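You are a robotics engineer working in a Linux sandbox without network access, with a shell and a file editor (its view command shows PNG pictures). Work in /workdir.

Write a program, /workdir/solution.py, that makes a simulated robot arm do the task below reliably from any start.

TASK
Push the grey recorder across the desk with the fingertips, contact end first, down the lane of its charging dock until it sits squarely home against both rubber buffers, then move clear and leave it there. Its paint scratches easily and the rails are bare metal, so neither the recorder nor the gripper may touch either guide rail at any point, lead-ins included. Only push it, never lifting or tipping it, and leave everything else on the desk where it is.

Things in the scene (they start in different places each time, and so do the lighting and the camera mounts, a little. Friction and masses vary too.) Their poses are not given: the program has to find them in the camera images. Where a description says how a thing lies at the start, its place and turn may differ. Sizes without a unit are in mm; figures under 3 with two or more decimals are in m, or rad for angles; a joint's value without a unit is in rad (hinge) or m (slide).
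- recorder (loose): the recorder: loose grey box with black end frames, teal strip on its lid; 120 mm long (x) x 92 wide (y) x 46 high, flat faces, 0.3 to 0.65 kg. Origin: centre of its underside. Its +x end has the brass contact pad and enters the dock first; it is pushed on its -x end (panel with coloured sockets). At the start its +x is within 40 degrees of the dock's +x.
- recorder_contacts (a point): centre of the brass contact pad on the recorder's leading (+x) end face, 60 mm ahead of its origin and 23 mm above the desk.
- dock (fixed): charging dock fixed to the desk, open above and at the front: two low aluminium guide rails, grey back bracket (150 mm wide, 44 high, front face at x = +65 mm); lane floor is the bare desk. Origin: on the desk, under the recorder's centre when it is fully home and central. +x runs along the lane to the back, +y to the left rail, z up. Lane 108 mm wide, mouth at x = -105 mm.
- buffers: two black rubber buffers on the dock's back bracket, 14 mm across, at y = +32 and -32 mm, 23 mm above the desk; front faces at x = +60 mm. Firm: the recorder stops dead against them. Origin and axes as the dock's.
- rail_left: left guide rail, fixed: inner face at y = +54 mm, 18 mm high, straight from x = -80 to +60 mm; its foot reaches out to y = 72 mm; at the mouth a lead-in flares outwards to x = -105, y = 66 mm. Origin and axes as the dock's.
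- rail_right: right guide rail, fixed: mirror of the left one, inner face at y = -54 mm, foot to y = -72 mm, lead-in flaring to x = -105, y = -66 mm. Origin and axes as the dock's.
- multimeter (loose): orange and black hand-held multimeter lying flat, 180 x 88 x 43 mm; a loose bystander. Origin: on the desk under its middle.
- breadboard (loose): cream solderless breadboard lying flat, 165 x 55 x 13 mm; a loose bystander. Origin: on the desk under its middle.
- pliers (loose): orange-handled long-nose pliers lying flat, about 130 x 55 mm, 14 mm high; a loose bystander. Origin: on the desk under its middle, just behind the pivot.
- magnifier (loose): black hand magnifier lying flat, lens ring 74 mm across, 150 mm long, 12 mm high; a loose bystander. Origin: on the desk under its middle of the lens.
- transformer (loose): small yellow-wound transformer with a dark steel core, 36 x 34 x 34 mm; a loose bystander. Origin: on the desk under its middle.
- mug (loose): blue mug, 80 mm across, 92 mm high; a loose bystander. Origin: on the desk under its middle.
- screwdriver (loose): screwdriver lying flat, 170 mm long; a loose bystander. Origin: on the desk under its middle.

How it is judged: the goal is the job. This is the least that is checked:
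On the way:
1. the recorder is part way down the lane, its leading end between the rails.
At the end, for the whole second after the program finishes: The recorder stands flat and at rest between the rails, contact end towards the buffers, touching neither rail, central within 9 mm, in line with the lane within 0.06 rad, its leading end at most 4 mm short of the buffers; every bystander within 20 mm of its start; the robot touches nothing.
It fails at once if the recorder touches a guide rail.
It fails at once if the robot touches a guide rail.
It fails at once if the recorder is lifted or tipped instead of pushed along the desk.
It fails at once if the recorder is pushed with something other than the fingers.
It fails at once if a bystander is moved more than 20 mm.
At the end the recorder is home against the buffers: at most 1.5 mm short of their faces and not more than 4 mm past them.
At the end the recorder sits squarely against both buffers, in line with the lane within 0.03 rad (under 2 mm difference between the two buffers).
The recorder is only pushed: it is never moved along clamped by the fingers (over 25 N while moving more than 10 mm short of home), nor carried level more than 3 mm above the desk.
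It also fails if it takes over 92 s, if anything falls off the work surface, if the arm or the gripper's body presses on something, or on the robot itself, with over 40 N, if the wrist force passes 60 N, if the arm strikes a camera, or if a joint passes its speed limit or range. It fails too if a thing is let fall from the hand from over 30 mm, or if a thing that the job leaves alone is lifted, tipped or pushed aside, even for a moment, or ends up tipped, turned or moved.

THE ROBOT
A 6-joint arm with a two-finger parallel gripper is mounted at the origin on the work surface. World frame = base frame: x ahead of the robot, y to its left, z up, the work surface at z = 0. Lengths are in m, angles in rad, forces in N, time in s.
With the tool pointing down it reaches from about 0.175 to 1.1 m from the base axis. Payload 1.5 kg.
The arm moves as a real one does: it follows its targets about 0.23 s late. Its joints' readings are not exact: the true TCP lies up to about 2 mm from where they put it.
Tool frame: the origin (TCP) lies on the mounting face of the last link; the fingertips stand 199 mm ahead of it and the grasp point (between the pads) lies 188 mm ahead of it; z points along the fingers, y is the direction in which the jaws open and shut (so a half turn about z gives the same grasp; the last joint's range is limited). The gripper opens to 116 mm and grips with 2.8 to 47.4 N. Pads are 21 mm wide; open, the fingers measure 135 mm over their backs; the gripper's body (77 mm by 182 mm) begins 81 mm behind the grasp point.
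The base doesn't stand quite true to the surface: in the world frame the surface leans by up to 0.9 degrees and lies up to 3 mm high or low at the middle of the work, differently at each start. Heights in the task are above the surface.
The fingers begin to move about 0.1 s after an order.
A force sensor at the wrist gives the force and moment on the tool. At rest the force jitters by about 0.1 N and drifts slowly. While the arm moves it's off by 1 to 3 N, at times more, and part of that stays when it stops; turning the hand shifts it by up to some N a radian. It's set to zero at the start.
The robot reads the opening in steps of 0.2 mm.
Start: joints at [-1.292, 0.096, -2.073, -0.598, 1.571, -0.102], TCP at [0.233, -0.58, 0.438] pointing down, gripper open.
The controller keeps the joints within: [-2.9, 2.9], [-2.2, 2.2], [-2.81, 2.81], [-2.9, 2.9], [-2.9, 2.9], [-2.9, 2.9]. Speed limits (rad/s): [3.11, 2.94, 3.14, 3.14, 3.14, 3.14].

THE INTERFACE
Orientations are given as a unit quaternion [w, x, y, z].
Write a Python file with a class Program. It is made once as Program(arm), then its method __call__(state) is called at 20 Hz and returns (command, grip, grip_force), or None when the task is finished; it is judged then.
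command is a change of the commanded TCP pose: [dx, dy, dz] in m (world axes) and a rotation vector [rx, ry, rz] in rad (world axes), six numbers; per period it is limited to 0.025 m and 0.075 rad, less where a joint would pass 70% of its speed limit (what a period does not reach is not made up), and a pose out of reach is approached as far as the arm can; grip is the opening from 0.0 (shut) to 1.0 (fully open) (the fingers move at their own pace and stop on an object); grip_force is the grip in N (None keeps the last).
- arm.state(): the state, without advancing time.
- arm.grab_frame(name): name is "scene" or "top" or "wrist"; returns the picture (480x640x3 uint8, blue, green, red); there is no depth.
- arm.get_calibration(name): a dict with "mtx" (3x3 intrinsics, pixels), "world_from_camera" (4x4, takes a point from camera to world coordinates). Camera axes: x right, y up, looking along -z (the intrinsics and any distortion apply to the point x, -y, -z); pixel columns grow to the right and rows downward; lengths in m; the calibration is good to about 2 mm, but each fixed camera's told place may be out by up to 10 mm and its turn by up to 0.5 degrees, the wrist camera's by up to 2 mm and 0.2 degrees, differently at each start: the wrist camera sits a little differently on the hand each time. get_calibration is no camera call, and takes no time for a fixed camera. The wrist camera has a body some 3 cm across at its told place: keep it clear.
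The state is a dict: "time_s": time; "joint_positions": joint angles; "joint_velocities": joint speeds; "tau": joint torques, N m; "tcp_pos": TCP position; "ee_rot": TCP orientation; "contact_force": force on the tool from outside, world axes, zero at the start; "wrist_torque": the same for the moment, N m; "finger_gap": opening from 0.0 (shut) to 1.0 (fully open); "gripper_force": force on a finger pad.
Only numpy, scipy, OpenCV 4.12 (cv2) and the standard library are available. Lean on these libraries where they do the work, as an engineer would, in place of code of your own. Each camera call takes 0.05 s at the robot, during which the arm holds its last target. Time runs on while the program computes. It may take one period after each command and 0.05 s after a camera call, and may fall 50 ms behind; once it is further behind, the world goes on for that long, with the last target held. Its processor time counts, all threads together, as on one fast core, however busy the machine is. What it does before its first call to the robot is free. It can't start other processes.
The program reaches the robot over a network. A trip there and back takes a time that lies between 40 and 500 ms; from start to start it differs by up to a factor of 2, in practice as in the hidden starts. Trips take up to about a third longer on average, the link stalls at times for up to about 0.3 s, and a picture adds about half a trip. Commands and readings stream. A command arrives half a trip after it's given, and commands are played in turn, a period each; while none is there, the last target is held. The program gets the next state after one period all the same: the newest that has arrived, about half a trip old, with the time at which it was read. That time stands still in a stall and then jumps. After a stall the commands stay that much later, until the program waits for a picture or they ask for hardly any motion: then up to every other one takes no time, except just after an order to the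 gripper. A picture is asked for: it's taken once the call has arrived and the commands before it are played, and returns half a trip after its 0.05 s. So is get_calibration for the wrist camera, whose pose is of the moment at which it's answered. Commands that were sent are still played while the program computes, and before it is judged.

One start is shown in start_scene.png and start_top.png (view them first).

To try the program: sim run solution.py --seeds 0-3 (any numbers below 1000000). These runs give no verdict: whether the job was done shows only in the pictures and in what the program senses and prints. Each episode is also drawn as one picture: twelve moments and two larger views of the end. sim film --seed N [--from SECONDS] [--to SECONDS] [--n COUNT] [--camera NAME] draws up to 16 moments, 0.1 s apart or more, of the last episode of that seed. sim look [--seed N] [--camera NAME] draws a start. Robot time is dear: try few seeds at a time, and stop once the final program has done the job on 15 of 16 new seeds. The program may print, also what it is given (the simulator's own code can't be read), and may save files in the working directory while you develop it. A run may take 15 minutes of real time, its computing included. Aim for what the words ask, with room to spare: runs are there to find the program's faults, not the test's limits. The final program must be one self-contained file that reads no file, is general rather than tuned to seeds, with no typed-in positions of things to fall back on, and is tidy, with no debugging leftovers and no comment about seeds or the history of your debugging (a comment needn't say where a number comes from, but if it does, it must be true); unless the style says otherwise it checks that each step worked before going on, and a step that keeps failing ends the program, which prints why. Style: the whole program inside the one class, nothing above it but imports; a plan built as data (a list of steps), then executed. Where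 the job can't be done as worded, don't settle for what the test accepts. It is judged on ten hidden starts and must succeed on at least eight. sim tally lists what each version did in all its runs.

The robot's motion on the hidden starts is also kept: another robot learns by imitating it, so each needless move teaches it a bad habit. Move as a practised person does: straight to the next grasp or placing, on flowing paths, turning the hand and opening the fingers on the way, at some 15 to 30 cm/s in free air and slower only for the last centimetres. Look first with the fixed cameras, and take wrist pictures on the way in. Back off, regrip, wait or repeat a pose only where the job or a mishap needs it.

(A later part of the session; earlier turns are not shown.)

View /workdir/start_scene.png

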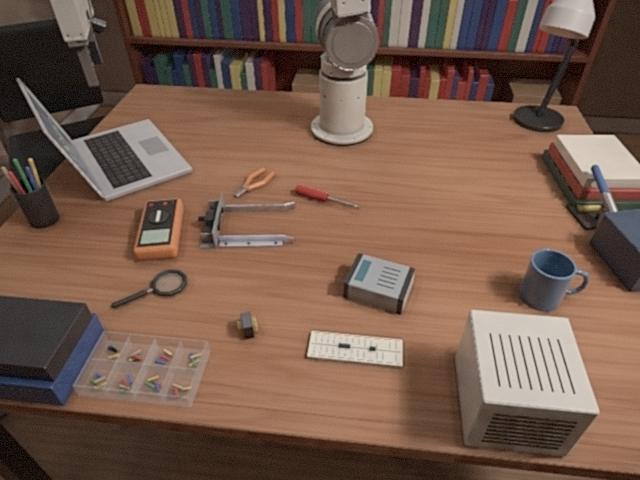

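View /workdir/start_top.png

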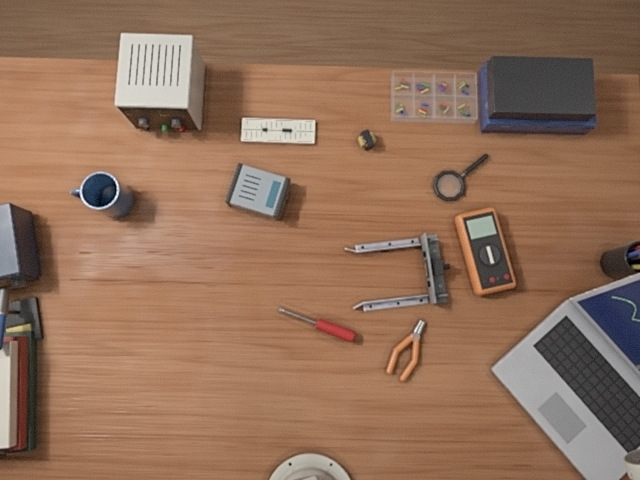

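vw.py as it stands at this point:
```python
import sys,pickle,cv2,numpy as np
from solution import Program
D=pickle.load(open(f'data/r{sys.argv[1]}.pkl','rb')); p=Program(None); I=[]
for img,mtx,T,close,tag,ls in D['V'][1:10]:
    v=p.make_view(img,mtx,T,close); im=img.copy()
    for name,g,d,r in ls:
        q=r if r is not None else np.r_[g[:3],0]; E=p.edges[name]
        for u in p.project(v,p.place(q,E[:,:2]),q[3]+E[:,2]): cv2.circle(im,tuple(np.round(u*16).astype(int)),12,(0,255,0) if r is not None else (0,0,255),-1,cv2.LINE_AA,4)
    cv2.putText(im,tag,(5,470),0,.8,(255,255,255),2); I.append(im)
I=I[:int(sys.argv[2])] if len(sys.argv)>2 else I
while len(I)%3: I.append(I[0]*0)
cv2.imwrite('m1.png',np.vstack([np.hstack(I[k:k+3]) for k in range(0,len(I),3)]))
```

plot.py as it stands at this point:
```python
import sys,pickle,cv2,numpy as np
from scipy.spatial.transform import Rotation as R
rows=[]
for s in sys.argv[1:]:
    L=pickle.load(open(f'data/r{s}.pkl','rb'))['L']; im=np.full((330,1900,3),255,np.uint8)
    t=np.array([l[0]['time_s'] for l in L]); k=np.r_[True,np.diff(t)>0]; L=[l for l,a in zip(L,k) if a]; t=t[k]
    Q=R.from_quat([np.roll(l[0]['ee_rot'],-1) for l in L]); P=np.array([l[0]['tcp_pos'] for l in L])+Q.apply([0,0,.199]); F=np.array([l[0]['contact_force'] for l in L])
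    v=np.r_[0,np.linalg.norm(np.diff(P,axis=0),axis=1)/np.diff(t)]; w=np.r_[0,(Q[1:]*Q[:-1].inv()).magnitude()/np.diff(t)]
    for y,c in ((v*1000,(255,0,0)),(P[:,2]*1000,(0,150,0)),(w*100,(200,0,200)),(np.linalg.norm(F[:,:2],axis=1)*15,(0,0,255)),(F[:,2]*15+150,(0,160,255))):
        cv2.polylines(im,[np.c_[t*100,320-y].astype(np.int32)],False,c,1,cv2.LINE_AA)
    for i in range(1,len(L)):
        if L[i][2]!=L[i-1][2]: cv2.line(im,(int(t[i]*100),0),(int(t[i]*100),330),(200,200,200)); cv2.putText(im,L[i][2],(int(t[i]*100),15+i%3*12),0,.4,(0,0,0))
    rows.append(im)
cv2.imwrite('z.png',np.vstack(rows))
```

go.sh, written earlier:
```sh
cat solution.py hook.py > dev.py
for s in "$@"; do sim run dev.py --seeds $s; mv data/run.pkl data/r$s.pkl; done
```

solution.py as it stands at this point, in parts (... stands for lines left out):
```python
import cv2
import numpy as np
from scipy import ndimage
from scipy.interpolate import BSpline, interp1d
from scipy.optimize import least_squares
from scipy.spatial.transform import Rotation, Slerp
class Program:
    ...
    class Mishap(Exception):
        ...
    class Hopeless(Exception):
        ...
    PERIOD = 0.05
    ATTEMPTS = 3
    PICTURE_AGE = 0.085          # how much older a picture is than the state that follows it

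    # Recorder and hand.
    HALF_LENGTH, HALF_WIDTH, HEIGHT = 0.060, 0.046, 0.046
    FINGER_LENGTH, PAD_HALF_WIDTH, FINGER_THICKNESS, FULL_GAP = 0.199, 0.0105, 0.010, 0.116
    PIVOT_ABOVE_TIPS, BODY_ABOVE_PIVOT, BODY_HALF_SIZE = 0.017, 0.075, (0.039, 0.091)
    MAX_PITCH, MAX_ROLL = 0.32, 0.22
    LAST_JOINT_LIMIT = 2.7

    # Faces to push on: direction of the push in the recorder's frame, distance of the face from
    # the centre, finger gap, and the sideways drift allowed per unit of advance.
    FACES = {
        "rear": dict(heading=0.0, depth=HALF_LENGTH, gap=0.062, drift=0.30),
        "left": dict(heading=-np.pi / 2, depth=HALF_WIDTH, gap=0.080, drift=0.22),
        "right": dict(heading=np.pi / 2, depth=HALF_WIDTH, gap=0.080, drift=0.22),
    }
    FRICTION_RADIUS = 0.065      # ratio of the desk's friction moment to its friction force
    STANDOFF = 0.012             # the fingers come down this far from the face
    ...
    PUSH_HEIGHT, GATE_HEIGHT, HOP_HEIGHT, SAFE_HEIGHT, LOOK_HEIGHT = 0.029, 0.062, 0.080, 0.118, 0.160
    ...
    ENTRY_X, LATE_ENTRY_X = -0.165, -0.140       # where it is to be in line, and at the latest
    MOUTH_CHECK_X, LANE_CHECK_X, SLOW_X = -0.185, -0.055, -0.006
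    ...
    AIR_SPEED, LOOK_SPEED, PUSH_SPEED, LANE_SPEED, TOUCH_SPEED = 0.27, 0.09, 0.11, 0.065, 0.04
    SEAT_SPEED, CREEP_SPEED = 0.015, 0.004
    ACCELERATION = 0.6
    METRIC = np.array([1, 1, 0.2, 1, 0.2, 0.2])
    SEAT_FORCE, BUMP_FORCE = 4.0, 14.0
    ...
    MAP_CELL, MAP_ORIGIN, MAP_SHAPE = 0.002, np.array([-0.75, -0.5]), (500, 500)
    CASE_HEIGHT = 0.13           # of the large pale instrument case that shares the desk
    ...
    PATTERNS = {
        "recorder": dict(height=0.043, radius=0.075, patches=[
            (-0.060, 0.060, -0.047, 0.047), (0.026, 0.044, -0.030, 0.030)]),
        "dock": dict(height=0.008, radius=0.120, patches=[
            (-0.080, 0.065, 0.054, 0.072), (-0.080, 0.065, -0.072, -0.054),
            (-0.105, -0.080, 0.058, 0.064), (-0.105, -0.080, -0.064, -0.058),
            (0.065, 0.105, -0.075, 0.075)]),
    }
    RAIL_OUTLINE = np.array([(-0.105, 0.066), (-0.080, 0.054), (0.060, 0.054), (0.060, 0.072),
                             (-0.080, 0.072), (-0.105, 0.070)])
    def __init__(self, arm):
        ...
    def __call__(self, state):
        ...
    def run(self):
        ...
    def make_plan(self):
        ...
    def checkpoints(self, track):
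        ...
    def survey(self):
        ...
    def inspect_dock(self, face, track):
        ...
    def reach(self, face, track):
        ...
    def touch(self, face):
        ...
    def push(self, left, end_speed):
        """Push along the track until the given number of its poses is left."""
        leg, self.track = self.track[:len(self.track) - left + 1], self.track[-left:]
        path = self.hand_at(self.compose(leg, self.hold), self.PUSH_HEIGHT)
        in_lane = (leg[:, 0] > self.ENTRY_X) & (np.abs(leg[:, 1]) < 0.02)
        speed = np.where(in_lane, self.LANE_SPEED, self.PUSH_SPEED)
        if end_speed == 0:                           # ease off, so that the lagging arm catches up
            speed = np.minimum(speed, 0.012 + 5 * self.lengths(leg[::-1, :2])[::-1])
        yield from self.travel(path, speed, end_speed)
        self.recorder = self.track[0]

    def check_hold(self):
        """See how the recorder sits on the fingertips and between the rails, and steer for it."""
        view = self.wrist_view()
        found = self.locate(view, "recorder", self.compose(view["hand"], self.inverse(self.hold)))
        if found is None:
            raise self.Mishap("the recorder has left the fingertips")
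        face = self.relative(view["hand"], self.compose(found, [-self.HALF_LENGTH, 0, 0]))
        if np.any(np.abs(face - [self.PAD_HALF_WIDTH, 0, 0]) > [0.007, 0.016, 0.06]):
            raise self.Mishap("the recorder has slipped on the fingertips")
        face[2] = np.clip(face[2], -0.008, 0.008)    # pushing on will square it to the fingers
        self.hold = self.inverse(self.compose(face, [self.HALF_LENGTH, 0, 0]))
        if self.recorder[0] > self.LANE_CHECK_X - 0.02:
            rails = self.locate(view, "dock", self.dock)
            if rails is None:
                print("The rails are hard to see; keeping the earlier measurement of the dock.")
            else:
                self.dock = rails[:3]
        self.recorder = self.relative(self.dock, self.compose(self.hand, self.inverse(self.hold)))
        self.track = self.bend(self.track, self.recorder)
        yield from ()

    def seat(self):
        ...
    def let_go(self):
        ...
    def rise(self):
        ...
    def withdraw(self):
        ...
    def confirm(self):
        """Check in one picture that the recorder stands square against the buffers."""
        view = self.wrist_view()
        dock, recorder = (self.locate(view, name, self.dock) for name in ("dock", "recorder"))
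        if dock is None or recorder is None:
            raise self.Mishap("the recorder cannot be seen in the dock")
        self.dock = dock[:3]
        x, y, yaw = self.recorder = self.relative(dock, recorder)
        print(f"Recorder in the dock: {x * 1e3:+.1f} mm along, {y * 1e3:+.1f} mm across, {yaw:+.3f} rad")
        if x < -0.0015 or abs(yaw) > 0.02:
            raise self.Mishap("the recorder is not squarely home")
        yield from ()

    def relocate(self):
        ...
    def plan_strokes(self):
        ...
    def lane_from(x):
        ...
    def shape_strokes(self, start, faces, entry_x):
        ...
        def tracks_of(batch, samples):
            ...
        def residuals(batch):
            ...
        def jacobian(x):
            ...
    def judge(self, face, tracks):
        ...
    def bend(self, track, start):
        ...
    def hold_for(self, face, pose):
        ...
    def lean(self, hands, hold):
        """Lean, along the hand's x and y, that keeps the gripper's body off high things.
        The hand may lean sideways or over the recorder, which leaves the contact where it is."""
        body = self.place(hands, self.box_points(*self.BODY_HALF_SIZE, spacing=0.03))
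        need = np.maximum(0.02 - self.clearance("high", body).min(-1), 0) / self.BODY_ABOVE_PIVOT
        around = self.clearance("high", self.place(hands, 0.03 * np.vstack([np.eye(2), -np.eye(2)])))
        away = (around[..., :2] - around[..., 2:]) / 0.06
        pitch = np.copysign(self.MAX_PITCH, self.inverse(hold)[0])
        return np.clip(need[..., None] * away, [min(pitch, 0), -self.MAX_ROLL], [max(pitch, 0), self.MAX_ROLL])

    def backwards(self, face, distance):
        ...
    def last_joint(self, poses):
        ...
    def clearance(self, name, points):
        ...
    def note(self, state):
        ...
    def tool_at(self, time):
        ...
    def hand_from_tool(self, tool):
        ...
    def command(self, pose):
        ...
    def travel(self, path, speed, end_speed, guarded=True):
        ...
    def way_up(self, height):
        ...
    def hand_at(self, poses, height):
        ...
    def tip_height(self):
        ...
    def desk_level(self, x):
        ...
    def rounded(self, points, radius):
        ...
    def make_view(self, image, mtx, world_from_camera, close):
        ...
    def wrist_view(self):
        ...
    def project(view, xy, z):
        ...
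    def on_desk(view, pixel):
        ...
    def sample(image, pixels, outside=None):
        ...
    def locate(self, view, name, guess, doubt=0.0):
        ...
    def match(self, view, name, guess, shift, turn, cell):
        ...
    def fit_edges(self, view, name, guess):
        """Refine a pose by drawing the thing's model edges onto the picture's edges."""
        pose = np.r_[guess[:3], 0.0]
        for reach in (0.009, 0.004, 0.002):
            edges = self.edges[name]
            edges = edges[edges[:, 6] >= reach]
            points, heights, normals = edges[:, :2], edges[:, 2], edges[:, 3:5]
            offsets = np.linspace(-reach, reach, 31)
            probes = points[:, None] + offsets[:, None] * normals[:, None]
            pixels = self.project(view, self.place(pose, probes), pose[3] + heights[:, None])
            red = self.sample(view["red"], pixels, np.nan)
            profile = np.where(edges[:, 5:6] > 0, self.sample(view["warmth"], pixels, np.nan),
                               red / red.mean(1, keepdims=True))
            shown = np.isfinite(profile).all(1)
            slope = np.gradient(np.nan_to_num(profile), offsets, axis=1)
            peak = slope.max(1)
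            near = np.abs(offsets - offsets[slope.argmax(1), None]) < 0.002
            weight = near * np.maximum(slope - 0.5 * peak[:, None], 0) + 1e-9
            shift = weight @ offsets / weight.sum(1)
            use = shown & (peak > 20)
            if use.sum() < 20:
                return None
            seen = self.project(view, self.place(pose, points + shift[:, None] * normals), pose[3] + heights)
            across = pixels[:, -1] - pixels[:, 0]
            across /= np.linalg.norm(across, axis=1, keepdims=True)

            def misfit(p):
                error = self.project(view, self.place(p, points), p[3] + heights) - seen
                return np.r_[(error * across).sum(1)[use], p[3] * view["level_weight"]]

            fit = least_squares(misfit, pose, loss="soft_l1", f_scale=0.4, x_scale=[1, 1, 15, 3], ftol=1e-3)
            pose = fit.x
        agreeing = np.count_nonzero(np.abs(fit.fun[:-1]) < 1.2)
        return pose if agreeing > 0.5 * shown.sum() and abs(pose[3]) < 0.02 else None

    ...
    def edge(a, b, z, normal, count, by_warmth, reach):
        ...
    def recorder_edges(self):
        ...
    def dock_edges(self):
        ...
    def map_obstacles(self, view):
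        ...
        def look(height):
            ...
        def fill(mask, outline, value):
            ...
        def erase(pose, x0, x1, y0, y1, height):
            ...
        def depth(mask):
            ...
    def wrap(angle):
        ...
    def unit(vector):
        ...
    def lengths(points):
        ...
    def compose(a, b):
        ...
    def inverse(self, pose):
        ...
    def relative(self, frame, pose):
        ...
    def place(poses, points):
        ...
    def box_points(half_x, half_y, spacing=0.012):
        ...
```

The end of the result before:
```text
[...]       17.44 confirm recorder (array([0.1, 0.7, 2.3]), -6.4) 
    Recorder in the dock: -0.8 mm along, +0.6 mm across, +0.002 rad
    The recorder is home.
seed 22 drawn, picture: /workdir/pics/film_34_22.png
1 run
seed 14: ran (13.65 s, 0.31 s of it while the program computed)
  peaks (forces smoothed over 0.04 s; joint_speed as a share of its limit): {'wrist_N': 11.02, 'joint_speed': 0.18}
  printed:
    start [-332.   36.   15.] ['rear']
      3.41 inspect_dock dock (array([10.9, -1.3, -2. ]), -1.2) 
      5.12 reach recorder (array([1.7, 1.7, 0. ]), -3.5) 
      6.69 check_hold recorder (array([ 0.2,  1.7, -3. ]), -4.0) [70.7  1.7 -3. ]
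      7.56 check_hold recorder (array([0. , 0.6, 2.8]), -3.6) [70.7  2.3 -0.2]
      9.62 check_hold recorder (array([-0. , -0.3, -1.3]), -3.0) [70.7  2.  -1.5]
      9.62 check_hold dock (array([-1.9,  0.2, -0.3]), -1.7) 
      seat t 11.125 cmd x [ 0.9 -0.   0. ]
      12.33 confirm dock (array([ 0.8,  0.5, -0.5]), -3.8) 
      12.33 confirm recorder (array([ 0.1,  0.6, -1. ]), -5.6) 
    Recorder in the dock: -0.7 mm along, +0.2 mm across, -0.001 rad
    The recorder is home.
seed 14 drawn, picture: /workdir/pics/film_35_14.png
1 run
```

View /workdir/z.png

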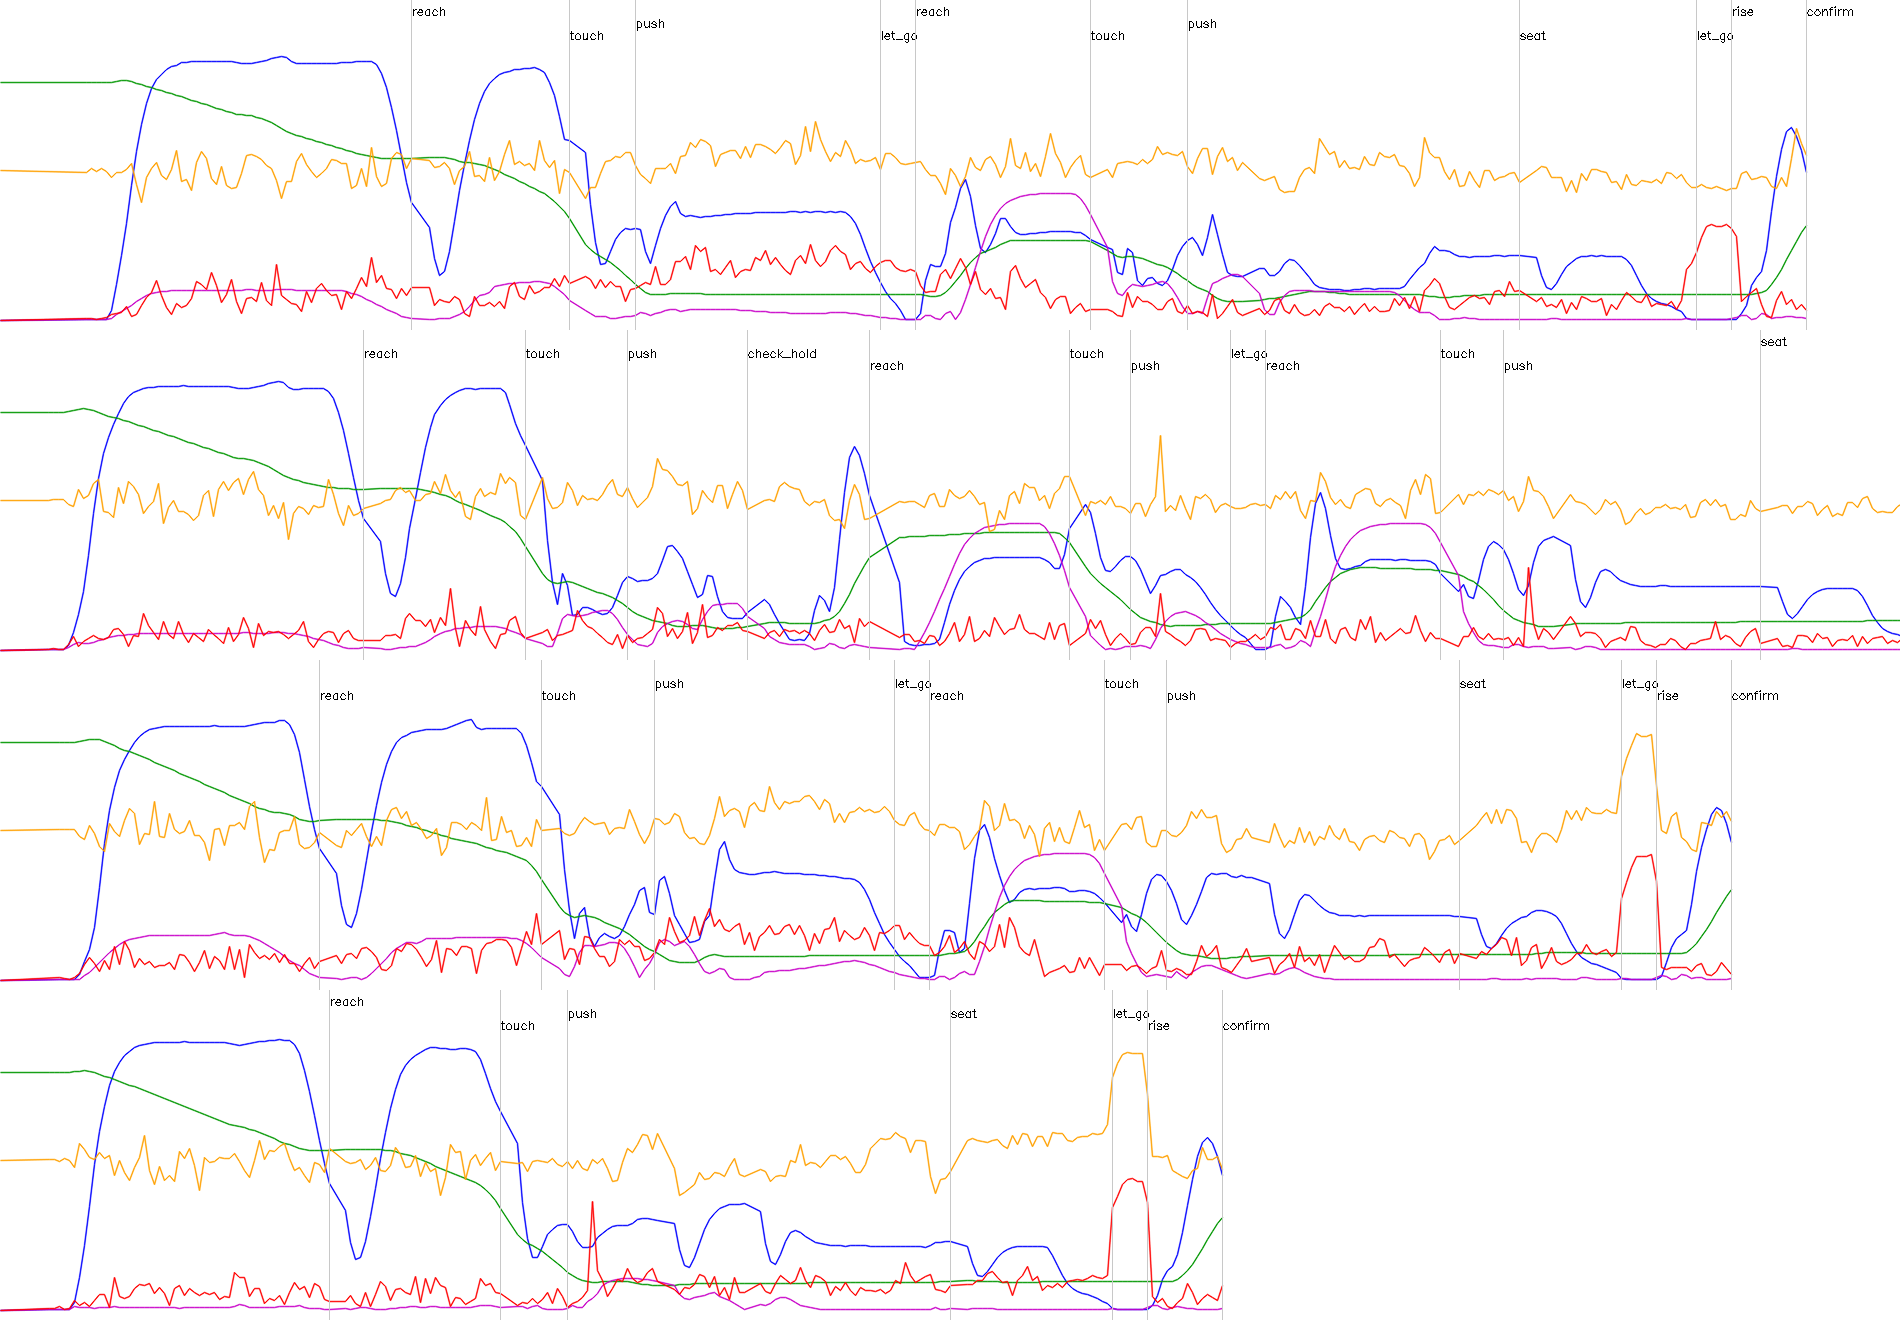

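```bash
cd /workdir; python3 vw.py 21 6; sim film --seed 21 --from 5.4 --to 8 --n 8 --camera top
```

View /workdir/m1.png

```text
picture: /workdir/pics/part_0_21.png
```

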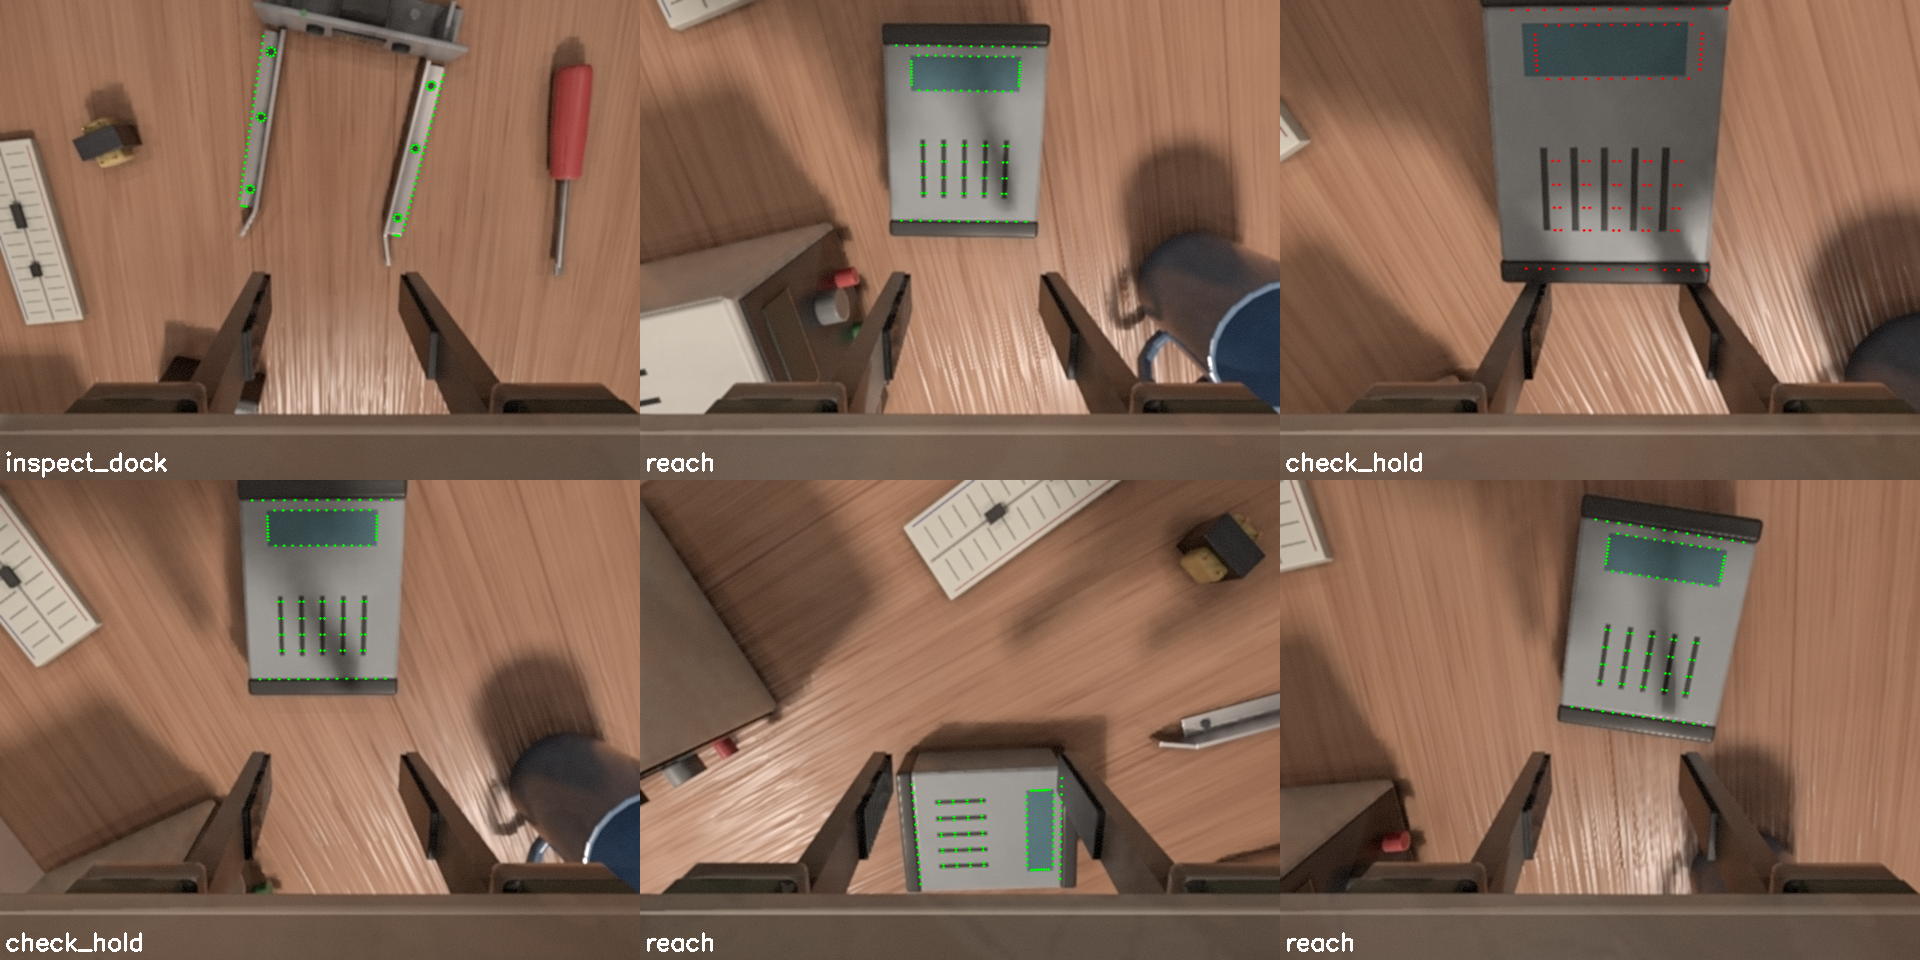

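```bash
cd /workdir; cat > conv.py <<'E'
import sys,pickle,cv2,numpy as np,glob,time,collections
from solution import Program
p=Program(None); rng=np.random.default_rng(0); S=collections.defaultdict(lambda:[0,0,0]); T0=[]
for f in sorted(glob.glob('data/r*.pkl')):
  for img,mtx,T,close,tag,ls in pickle.load(open(f,'rb'))['V'][1:]:
    v=p.make_view(img,mtx,T,close)
    for name,g,d,r in ls:
        if r is None:
            r=p.locate(v,name,g,d); print(f,tag,name,'was None; now',None if r is None else (p.relative(g,r)*1e3).round(1))
            if r is None: continue
        for k in range(6):
            a=max(.7*d,.007)
            g2=p.compose(r,rng.uniform(-1,1,3)*[a,a,.03]); t=time.time(); q=p.locate(v,name,g2,d); T0.append(time.time()-t)
            S[tag,name][0 if q is not None and np.abs(q-r).max()<.004 and np.abs(q-r)[:2].max()<.001 else 1 if q is None else 2]+=1
for k in S: print(k,'ok/none/wrong',S[k])
print(np.mean(T0),np.max(T0))
E
OPENBLAS_NUM_THREADS=1 python3 conv.py
python3 - <<'E'
import pickle,numpy as np
src=open('solution.py').read().replace("            pose = fit.x\n","            pose = fit.x\n            print(reach,(self.relative(guess,pose)*1e3).round(1),pose[3],fit.nfev,fit.status,use.sum(),shown.sum(),(shift*1e3).round(1)[use] if reach>.005 else '',peak.round()[use] if reach>.005 else '')\n")
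ns={};exec(src,ns); p=ns['Program'](None)
img,mtx,T,c,tag,ls=pickle.load(open('data/r21.pkl','rb'))['V'][3]
p.fit_edges(p.make_view(img,mtx,T,c),'recorder',ls[0][1])
E
```

```text
data/r21.pkl check_hold recorder was None; now None
data/r6.pkl confirm dock was None; now None
data/r6.pkl confirm dock was None; now None
data/r6.pkl confirm dock was None; now None
('inspect_dock', 'dock') ok/none/wrong [48, 0, 0]
('reach', 'recorder') ok/none/wrong [96, 0, 0]
('check_hold', 'recorder') ok/none/wrong [126, 0, 0]
('check_hold', 'dock') ok/none/wrong [48, 0, 0]
('confirm', 'dock') ok/none/wrong [42, 0, 0]
('confirm', 'recorder') ok/none/wrong [72, 0, 0]
0.010165838179764923 0.021961212158203125
0.009 [ 1.6 -1.6  0.8] -0.0052598679297969 13 2 41 42 [-1.  -0.9 -0.9 -1.  -0.9 -0.9 -0.9 -0.9 -0.9 -0.9 -0.9  8.8  8.8  8.8
  8.8  8.8  8.8  8.8  8.8  3.7  3.8  3.8  3.8  3.7  3.6  3.6  3.5  3.5
  3.5  3.6  3.7  3.7  3.7  4.5  4.5  4.6  4.5  4.6  4.6  4.6  4.6] [287. 283. 267. 295. 285. 284. 295. 326. 285. 279. 291. 524. 513. 521.
 525. 578. 549. 533. 463. 569. 588. 374. 378. 438. 492. 541. 529. 535.
 527. 517. 481. 641. 594. 369. 379. 390. 384. 399. 396. 389. 377.]
0.004 [ 1.8 -2.2  5.4] -0.005126726365788176 5 2 69 94  
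0.002 [ 1.8 -2.  -0.7] -0.004686875319346871 4 2 73 106
```

```bash
cd /workdir; python3 - <<'E'
exec(open('ed.py').read())
rep('''self.compose(view["hand"], self.inverse(self.hold)))''','''self.compose(view["hand"], self.inverse(self.hold)), 0.018)''')
rep('''        dock, recorder = (self.locate(view, name, self.dock) for name in ("dock", "recorder"))
''','''        dock = self.locate(view, "dock", self.dock)
        recorder = self.locate(view, "recorder", self.dock, 0.015)
''')
rep('''        in_lane = (leg''','''        lean = self.hand[4:]
        for pose, advance in zip(path, np.diff(self.lengths(leg[:, :2]), prepend=0)):
            fading = lean - np.clip(lean, -self.LEAN_FADE * advance, self.LEAN_FADE * advance)
            lean = pose[4:] = np.where(np.abs(pose[4:]) > np.abs(fading), pose[4:], fading)
        in_lane = (leg''')
rep("    MAX_PITCH, MAX_ROLL = 0.32, 0.22\n","    MAX_PITCH, MAX_ROLL = 0.32, 0.22\n    LEAN_FADE = 2.5              # rad per m of push at which a leaning hand straightens up\n")
rep("np.maximum(0.02 - self.clearance(\"high\"","np.maximum(0.016 - self.clearance(\"high\"")
rep("x < -0.0015 or","x < -0.0025 or")
save()
E
OPENBLAS_NUM_THREADS=1 python3 - <<'E'
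import pickle,glob,numpy as np
from solution import Program
p=Program(None); rng=np.random.default_rng(1); n=[0,0]
for f in sorted(glob.glob('data/r*.pkl')):
  for img,mtx,T,close,tag,ls in pickle.load(open(f,'rb'))['V'][1:]:
    if tag=='check_hold':
        v=p.make_view(img,mtx,T,close); r=p.locate(v,'recorder',ls[0][1],.018)
        for k in range(8):
            q=p.locate(v,'recorder',p.compose(r,rng.uniform(-1,1,3)*[.006,.014,.06]),.018); n[int(q is None or np.abs(q-r).max()>.002)]+=1
print(n)
E
cat solution.py hook.py > dev2.py; cat >> dev2.py <<'E'
    def rel(s,tag):
        for i in range(8): yield s.command(s.hand)
        v=s.wrist_view(); d=_P.locate(s,v,'dock',s.dock); r=_P.locate(s,v,'recorder',s.dock,.015)
        print(tag,(s.relative(d,r)*1e3).round(2),s.state['contact_force'].round(1))
    def let_go(s):
        if abs(s.recorder[0])<1e-6: yield from s.rel('pressed')
        yield from super().let_go()
        if abs(s.recorder[0])<1e-6: yield from s.rel('released')
E
sim run dev2.py --seeds 21; mv data/run.pkl data/r21.pkl; bash go.sh 22; python3 plot.py 21 22
```

View /workdir/z.png

```text
[175, 1]
seed 21: ran (15.72 s, 0.29 s of it while the program computed)
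  peaks (forces smoothed over 0.04 s; joint_speed as a share of its limit): {'wrist_N': 8.38, 'joint_speed': 0.23}
  printed:
    start [-304.   70.   -2.] ['rear']
      3.75 inspect_dock dock (array([14.8, -9.1, 10.8]), 0.4) 
      5.38 reach recorder (array([1.9, 3. , 2. ]), -3.8) 
      7.24 check_hold recorder (array([ 1.6,  3. , -1.3]), -4.4) [72.1  3.  -1.3]
      8.22 check_hold recorder (array([0.1, 1.9, 2.1]), -2.8) [72.3  4.9  0.8]
      10.48 check_hold recorder (array([-0. ,  1.1, -0.8]), -1.2) [72.3  5.9 -0. ]
      10.48 check_hold dock (array([-3.4,  1.3, -0.5]), -0.4) 
      seat t 12.0833 cmd x [ 1.3 -0.   0. ]
    pressed [-0.96  0.54  0.48] [ 1.8  7.6 -0.5]
    released [-0.9   0.53  1.72] [ 0.2 -0.5 -0.1]
      14.4 confirm dock (array([ 1.2, -0.7,  0.5]), -3.1) 
      14.4 confirm recorder (array([ 0.2, -0.2,  1.3]), -4.3) 
    Recorder in the dock: -1.1 mm along, +0.5 mm across, +0.001 rad
    The recorder is home.
seed 21 drawn, picture: /workdir/pics/film_36_21.png
1 run
seed 22: ran (18.62 s, 0.4 s of it while the program computed)
  peaks (forces smoothed over 0.04 s; joint_speed as a share of its limit): {'wrist_N': 10.36, 'joint_speed': 0.45}
  printed:
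    start [-305.  221.   10.] ['left', 'rear']
      3.32 inspect_dock dock (array([-1.3,  2.8, 14. ]), -2.7) 
      5.54 reach recorder (array([ 3.1,  0.7, -8.6]), -6.1) 
      11.02 reach recorder (array([-3. ,  3.3, 16.2]), -6.2) 
      12.49 check_hold recorder (array([ 0.4,  2.7, -1.3]), -5.1) [70.9  2.7 -1.3]
      14.57 check_hold recorder (array([-0. ,  0.1, -0.9]), -4.3) [70.9  2.8 -2.2]
      14.57 check_hold dock (array([-1.6,  0.5, -0.1]), -3.1) 
      seat t 16.0667 cmd x [ 0.9 -0.   0. ]
      17.29 confirm dock (array([0.9, 0.1, 0.6]), -4.5) 
      17.29 confirm recorder (array([0.1, 0.6, 1.6]), -6.4) 
    Recorder in the dock: -0.8 mm along, +0.6 mm across, +0.001 rad
    The recorder is home.
seed 22 drawn, picture: /workdir/pics/film_37_22.png
1 run
```

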